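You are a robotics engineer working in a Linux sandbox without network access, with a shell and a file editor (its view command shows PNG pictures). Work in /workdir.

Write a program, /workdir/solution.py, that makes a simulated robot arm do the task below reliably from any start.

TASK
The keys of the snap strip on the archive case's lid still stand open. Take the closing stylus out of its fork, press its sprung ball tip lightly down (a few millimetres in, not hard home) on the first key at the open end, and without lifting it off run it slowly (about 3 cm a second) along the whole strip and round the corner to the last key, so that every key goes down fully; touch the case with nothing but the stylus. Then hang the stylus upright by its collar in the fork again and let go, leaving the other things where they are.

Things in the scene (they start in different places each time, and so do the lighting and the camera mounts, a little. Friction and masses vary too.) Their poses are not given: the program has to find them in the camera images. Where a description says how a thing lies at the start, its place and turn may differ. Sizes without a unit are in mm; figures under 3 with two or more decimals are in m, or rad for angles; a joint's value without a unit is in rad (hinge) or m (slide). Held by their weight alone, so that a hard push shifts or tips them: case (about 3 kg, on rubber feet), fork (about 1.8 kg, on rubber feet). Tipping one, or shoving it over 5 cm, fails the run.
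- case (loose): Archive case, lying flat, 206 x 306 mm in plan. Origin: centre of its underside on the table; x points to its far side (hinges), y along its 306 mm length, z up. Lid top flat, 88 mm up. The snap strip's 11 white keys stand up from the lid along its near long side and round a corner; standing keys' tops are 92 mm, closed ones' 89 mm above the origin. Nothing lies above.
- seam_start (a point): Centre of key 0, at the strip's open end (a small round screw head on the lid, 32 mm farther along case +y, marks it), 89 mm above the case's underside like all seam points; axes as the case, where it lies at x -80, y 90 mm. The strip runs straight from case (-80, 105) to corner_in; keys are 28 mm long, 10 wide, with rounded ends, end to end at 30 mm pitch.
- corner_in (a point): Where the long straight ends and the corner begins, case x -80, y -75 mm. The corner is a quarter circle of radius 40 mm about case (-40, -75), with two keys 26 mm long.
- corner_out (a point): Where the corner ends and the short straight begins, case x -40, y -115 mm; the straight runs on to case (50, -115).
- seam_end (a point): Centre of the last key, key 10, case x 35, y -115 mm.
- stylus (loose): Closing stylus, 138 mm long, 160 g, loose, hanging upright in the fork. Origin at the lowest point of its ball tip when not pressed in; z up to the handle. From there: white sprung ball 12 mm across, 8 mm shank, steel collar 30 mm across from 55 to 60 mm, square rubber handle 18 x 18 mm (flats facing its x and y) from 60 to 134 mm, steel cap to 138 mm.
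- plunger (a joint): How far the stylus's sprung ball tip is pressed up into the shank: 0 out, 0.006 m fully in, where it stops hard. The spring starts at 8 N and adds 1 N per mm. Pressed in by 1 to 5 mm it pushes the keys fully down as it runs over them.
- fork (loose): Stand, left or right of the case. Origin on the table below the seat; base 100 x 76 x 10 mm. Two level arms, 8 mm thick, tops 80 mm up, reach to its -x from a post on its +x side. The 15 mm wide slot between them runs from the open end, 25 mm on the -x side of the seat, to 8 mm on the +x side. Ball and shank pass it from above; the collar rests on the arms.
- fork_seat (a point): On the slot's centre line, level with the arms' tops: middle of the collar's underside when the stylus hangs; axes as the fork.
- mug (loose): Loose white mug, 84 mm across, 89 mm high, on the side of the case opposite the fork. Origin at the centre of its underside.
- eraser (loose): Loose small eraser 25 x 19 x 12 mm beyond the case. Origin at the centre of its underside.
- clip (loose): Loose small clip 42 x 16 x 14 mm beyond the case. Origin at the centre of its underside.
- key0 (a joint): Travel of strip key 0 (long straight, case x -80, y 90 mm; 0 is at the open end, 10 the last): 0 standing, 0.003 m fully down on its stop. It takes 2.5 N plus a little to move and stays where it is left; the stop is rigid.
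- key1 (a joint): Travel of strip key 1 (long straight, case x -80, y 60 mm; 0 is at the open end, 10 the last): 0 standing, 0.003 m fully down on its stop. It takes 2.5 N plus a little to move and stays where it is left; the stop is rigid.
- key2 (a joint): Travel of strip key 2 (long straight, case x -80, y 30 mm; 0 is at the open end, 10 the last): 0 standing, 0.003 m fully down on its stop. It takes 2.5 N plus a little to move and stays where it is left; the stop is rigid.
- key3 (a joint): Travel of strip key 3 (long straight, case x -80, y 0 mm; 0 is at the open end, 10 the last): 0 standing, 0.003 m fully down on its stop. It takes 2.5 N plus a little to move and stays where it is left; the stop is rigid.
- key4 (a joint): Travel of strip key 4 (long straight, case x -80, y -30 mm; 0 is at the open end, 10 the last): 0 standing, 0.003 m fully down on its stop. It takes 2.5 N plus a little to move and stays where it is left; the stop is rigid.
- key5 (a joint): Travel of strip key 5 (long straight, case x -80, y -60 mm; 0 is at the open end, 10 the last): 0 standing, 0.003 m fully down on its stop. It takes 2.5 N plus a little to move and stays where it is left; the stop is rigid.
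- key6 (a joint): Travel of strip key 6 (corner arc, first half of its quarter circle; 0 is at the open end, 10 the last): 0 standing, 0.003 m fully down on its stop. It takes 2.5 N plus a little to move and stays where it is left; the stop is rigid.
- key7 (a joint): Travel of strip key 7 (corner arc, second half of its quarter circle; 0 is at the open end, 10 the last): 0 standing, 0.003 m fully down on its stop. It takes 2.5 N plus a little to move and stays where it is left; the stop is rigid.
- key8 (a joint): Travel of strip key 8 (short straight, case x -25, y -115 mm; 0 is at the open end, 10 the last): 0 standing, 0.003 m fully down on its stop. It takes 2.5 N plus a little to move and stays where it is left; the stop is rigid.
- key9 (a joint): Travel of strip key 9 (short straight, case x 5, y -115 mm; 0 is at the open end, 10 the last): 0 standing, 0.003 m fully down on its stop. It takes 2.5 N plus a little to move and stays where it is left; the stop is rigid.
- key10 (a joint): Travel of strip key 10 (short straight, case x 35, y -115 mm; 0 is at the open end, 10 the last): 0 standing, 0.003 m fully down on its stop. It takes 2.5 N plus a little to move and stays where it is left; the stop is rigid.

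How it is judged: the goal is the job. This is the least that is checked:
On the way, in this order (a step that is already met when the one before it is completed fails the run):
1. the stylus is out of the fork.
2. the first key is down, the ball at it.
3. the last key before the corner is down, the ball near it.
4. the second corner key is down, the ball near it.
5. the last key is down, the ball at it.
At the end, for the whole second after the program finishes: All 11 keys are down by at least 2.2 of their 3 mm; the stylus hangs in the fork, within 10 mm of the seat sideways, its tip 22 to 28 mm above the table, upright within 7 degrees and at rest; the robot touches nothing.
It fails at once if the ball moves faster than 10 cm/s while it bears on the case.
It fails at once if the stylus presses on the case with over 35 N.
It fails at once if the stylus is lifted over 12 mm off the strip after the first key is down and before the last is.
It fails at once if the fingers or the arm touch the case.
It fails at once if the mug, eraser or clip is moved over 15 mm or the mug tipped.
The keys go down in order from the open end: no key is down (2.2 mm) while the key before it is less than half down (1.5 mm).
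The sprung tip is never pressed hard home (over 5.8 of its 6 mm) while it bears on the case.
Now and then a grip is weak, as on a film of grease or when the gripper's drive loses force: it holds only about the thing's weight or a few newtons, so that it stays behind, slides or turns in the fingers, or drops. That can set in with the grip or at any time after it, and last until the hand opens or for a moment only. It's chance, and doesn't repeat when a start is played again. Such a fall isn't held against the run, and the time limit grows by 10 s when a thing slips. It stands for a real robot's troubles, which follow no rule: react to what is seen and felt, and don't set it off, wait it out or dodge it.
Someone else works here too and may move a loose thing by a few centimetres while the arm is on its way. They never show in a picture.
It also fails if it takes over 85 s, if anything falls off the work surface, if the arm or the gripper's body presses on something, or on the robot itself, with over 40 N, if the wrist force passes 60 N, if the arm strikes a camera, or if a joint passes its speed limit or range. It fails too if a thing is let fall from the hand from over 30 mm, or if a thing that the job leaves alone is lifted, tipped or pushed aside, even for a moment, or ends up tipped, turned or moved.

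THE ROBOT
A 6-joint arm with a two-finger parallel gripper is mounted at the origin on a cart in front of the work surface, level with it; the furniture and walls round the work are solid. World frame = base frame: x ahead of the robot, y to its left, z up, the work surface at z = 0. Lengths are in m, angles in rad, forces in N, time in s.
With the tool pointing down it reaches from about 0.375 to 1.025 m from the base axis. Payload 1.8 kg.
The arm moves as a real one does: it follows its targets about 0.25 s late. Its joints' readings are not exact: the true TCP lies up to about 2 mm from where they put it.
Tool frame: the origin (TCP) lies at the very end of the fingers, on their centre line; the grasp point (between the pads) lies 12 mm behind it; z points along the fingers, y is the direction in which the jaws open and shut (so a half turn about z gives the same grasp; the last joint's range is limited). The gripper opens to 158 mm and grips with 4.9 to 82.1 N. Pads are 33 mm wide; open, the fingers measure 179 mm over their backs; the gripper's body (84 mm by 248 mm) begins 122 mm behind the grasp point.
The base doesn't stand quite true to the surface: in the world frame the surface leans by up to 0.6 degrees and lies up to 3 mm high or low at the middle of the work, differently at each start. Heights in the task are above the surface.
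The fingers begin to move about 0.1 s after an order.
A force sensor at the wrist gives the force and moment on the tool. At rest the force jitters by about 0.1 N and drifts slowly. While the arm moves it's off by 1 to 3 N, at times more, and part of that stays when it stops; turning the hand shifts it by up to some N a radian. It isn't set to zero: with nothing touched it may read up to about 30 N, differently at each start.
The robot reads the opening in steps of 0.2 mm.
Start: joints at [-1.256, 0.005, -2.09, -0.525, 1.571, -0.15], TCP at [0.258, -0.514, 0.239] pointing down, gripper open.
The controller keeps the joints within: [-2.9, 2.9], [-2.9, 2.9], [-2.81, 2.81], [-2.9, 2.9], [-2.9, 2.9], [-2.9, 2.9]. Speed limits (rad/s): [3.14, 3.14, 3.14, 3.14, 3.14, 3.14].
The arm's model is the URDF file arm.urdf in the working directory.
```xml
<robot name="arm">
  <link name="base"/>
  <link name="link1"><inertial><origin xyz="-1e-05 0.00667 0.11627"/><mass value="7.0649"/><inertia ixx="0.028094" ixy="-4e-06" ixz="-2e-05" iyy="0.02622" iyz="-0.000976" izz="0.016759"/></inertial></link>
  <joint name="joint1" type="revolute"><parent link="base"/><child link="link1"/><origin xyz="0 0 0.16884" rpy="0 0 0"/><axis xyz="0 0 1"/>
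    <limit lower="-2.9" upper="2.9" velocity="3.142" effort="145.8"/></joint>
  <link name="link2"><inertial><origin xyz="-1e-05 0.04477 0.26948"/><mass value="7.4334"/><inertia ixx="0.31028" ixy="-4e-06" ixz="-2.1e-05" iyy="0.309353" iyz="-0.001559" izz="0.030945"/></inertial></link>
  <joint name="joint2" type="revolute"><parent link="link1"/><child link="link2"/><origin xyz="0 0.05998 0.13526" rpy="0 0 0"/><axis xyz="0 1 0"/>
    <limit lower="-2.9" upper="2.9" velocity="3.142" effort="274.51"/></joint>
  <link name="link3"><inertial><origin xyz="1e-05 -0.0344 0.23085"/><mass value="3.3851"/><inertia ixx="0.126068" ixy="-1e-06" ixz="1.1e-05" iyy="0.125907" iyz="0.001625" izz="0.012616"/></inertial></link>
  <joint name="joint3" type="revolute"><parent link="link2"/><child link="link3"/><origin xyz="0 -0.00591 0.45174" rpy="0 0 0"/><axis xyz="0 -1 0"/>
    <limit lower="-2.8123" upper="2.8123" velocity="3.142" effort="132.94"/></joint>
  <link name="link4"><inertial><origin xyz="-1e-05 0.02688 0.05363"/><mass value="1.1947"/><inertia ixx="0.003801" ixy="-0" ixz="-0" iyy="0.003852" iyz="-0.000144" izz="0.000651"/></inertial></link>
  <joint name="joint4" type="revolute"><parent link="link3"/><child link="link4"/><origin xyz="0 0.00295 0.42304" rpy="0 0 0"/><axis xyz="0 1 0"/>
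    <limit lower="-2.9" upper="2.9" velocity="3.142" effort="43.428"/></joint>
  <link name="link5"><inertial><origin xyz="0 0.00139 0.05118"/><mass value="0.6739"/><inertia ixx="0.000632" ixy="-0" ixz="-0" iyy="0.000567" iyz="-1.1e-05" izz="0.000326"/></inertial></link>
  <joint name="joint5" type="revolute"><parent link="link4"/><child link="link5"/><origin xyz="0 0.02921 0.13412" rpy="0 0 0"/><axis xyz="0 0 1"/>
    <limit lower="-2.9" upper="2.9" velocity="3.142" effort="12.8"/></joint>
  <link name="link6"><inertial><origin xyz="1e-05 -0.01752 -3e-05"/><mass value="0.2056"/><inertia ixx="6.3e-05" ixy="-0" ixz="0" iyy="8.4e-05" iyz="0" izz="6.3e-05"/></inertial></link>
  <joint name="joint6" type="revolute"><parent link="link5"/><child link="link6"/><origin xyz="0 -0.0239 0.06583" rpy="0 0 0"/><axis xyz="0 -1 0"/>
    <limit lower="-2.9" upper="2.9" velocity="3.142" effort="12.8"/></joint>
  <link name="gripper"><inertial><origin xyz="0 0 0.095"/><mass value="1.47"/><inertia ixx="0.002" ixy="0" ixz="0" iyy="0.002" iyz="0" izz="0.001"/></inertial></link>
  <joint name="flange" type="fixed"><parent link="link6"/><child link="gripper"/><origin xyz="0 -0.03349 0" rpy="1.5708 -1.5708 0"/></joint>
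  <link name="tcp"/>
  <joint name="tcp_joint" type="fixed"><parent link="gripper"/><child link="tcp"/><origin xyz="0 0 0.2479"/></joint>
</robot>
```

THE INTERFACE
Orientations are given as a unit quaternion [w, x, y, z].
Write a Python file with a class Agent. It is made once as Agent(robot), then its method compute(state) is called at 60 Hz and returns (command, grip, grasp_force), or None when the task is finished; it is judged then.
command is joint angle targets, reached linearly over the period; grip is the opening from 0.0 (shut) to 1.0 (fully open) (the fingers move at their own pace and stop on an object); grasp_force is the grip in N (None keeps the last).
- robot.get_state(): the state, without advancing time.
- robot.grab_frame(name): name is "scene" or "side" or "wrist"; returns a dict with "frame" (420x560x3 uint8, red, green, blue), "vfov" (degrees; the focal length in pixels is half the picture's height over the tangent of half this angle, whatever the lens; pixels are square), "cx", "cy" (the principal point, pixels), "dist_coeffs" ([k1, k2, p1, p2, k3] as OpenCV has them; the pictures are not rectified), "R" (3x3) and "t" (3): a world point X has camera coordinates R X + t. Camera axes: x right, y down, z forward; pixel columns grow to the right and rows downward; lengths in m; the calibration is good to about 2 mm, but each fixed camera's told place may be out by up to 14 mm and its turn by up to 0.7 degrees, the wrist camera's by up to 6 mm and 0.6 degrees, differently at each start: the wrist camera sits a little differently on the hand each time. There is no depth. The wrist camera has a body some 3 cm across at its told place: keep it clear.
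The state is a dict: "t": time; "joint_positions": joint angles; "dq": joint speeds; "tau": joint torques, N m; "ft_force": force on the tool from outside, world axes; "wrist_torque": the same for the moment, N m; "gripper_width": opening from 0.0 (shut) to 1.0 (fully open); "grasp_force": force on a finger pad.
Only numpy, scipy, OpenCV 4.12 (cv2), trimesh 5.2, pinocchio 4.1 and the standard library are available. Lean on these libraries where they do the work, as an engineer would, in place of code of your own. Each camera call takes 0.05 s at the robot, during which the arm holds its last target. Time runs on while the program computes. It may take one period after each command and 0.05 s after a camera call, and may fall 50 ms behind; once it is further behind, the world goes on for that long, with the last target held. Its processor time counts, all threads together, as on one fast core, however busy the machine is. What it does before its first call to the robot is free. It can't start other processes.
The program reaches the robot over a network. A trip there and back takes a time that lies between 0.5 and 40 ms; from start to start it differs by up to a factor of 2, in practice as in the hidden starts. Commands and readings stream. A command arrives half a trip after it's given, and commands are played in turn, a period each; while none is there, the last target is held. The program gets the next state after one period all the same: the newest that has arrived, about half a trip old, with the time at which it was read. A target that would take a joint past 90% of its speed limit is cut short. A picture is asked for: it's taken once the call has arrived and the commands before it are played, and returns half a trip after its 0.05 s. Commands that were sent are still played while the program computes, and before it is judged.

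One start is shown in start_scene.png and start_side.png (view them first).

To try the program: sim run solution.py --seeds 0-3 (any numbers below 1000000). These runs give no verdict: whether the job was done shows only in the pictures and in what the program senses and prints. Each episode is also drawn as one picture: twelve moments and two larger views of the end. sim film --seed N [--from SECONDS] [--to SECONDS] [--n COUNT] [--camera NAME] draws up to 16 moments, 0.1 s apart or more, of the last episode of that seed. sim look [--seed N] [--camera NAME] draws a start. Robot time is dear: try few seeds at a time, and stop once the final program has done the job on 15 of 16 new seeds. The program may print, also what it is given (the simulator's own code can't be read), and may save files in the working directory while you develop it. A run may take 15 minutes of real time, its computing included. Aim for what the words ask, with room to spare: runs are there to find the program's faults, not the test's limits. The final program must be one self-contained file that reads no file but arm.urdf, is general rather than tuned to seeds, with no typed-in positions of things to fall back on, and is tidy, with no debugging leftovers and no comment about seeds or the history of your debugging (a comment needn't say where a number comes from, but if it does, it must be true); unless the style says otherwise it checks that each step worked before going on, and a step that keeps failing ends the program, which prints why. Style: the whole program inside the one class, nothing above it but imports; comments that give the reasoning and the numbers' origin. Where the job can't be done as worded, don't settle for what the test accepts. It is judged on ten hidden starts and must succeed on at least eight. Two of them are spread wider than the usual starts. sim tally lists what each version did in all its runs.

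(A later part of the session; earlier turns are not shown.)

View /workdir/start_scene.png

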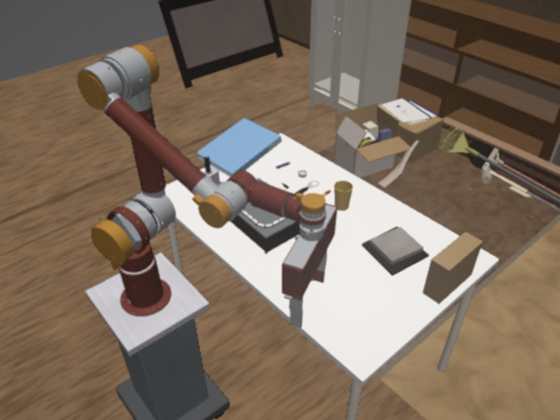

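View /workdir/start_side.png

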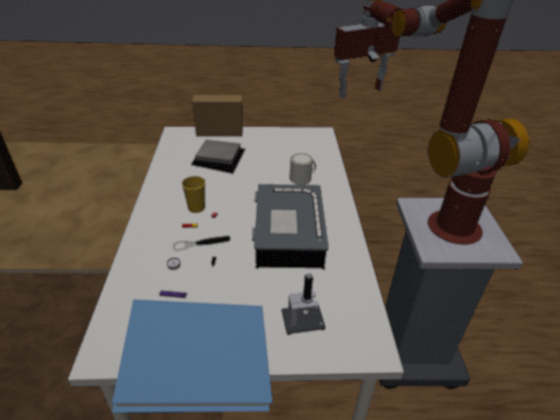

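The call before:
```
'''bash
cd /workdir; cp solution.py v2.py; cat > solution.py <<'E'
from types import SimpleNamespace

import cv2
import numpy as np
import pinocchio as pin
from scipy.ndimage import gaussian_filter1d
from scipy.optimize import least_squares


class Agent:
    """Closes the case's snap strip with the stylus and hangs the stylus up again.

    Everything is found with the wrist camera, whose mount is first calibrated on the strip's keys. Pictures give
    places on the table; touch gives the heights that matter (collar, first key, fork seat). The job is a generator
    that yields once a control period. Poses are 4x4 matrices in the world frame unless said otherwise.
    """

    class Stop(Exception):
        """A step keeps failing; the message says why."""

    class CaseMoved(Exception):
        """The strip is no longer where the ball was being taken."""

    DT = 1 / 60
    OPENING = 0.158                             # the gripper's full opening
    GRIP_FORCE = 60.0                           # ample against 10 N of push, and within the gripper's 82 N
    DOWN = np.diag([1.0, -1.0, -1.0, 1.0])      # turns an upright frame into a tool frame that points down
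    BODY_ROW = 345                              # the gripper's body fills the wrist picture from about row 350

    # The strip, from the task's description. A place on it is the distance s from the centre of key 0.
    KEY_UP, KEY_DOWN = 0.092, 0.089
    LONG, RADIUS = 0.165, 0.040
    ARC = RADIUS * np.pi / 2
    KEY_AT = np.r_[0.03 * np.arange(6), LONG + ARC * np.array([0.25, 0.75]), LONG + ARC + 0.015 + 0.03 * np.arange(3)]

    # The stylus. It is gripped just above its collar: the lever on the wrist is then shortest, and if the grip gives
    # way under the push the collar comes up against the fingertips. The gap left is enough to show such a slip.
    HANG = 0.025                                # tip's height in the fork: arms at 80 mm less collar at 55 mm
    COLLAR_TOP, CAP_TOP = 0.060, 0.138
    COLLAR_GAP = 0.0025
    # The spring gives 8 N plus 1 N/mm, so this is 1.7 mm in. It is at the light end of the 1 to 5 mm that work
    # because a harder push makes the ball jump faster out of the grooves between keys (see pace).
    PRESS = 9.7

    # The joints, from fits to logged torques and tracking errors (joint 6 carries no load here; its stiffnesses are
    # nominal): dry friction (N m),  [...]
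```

```text
undefined set() unused ['compute']
seatfit 2.0 [-0.0002 -0.0001]
2 16:None/0(13) 17:None/0(9) 20:0.6/0(11) 24:0.7/0(12) 27:0.8/1(14) 30:1.0/4(14) 34:0.5/4(12) 38:0.9/6(12) 39:0.6/8(14) 42:1.1/7(13) 43:None/0(10) 45:1.9/6(13) 
 fork [1.0, None, 2.0, 2.0, 1.0, 0.0, 0.0, 0.0, 0.0]
 27.1 s  the stylus has slipped in the fingers
seatfit 1.607843137254902 [0.0001 0.0004]
3 27:SNone/0(92) 28:None/0(10) 32:0.4/0(15) 36:0.5/0(14) 39:0.6/1(15) 43:0.8/4(16) 46:0.3/5(15) 51:0.5/7(14) 52:0.7/8(15) 54:None/0(10) 56:None/0(9) 57:None/0(10) 
 fork [1.0, None, None, None, None, 1.0, 0.0, 10.0, 1.0, 0.0, 10.0, 1.0, 0.0, 0.0, 1.0, 1.0]
seatfit 1.7 [0.0003 0.0007]
4 18:None/0(10) 19:None/0(9) 23:1.2/0(11) 27:0.7/0(11) 29:1.1/1(13) 33:0.9/4(13) 37:0.5/4(12) 41:0.6/6(12) 42:0.7/8(13) 43:0.5/5(12) 47:0.7/5(13) 51:0.8/6(12) 52:0.9/8(12) 55:None/0(8) 57:None/0(8) 59:None/0(8) 
 fork [None, None, None, None, None, 2.0, 1.0, 1.0, 0.0, 1.0]
 17.4 s  the stylus has slipped in the fingers
 18.2 s  the stylus has slipped in the fingers
 22.1 s  the stylus has slipped in the fingers
 23.3 s  the stylus has slipped in the fingers
seatfit 1.5416666666666665 [0.0002 0.0005]
5 17:SNone/0(11) 18:SNone/0(88) 22:SNone/0(92) 23:S0.2/0(13) 24:0.3/0(13) 29:0.2/0(12) 32:1.1/1(14) 35:1.3/4(13) 39:1.4/5(12) 43:0.9/7(12) 44:1.0/8(12) 47:None/0(8) 48:None/0(8) 50:None/0(8) 
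 fork [1.0, None, None, None, None, 1.0, 0.0, 0.0, 0.0, 1.0]
seatfit 0 None
10 19:None/0(9) 20:None/0(9) 24:0.5/0(12) 27:0.9/0(11) 30:0.9/1(14) 33:0.8/4(13) 36:0.4/4(13) 41:0.4/6(12) 41:0.3/8(13) 43:None/0(8) 45:None/0(8) 47:None/0(8) 
 fork [1.0, None, None, None, None, 0.0, 0.0, 0.0, 0.0]
 20.0 s  the stylus has slipped in the fingers
 32.7 s  the stylus has slipped in the fingers
seatfit 1.9423076923076923 [0.     0.0002]
11 20:SNone/0(10) 21:None/0(9) 24:0.8/0(12) 28:0.3/0(11) 31:0.9/1(13) 31:0.1/1(13) 32:0.1/1(13) 33:S0.1/1(13) 33:0.1/1(12) 37:1.0/4(13) 40:0.8/4(12) 41:0.2/4(12) 41:0.2/4(11) 42:0.1/4(12) 43:0.2/4(11) 47:0.4/6(13) 48:0.3/8(12) 51:None/0(8) 52:None/0(8) 54:None/0(8) 
 fork [None, None, None, None, None, 2.0, 1.0, 0.0, 0.0, 1.0]
seatfit 1.9803921568627452 [-0.0001  0.0003]
12 21:None/0(10) 22:None/0(9) 24:1.3/0(12) 29:None/0(9) 32:20.7/0(13) 35:1.5/1(13) 39:1.6/4(12) 43:0.5/6(12) 44:0.5/8(13) 47:2.5/4(12) 50:1.5/3(10) 53:0.9/7(13) 57:0.3/8(12) 60:1.4/4(11) 65:0.5/6(12) 66:0.5/8(13) 68:None/0(8) 70:None/0(8) 72:None/0(8) 
 fork [None, 3.0, 4.0, 4.0, None, 1.0, 1.0, 0.0, 0.0, 1.0]
 18.9 s  the stylus has slipped in the fingers
seatfit 1.9215686274509802 [-0.0003 -0.    ]
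13 19:SNone/0(9) 20:None/0(8) 24:15.8/0(12) 25:0.1/0(12) 29:0.8/0(12) 31:1.2/1(13) 35:0.8/4(13) 39:0.5/4(12) 43:0.1/6(12) 44:0.2/8(12) 46:None/0(7) 48:None/0(9) 50:None/0(9) 
 fork [0.0, None, None, None, None, 0.0, 0.0, 0.0, 0.0]
 20.6 s  the stylus has slipped in the fingers
seatfit 1.9215686274509802 [-0.      0.0002]
14 21:SNone/0(10) 21:None/0(10) 24:0.6/0(14) 28:0.2/0(12) 31:0.6/1(14) 35:0.6/4(13) 38:1.2/4(13) 42:0.3/6(13) 43:0.1/8(14) 46:None/0(10) 47:None/0(10) 49:None/0(9) 
 fork [None, None, 6.0, 3.0, None, 1.0, 0.0, 0.0, 0.0, 0.0]
```

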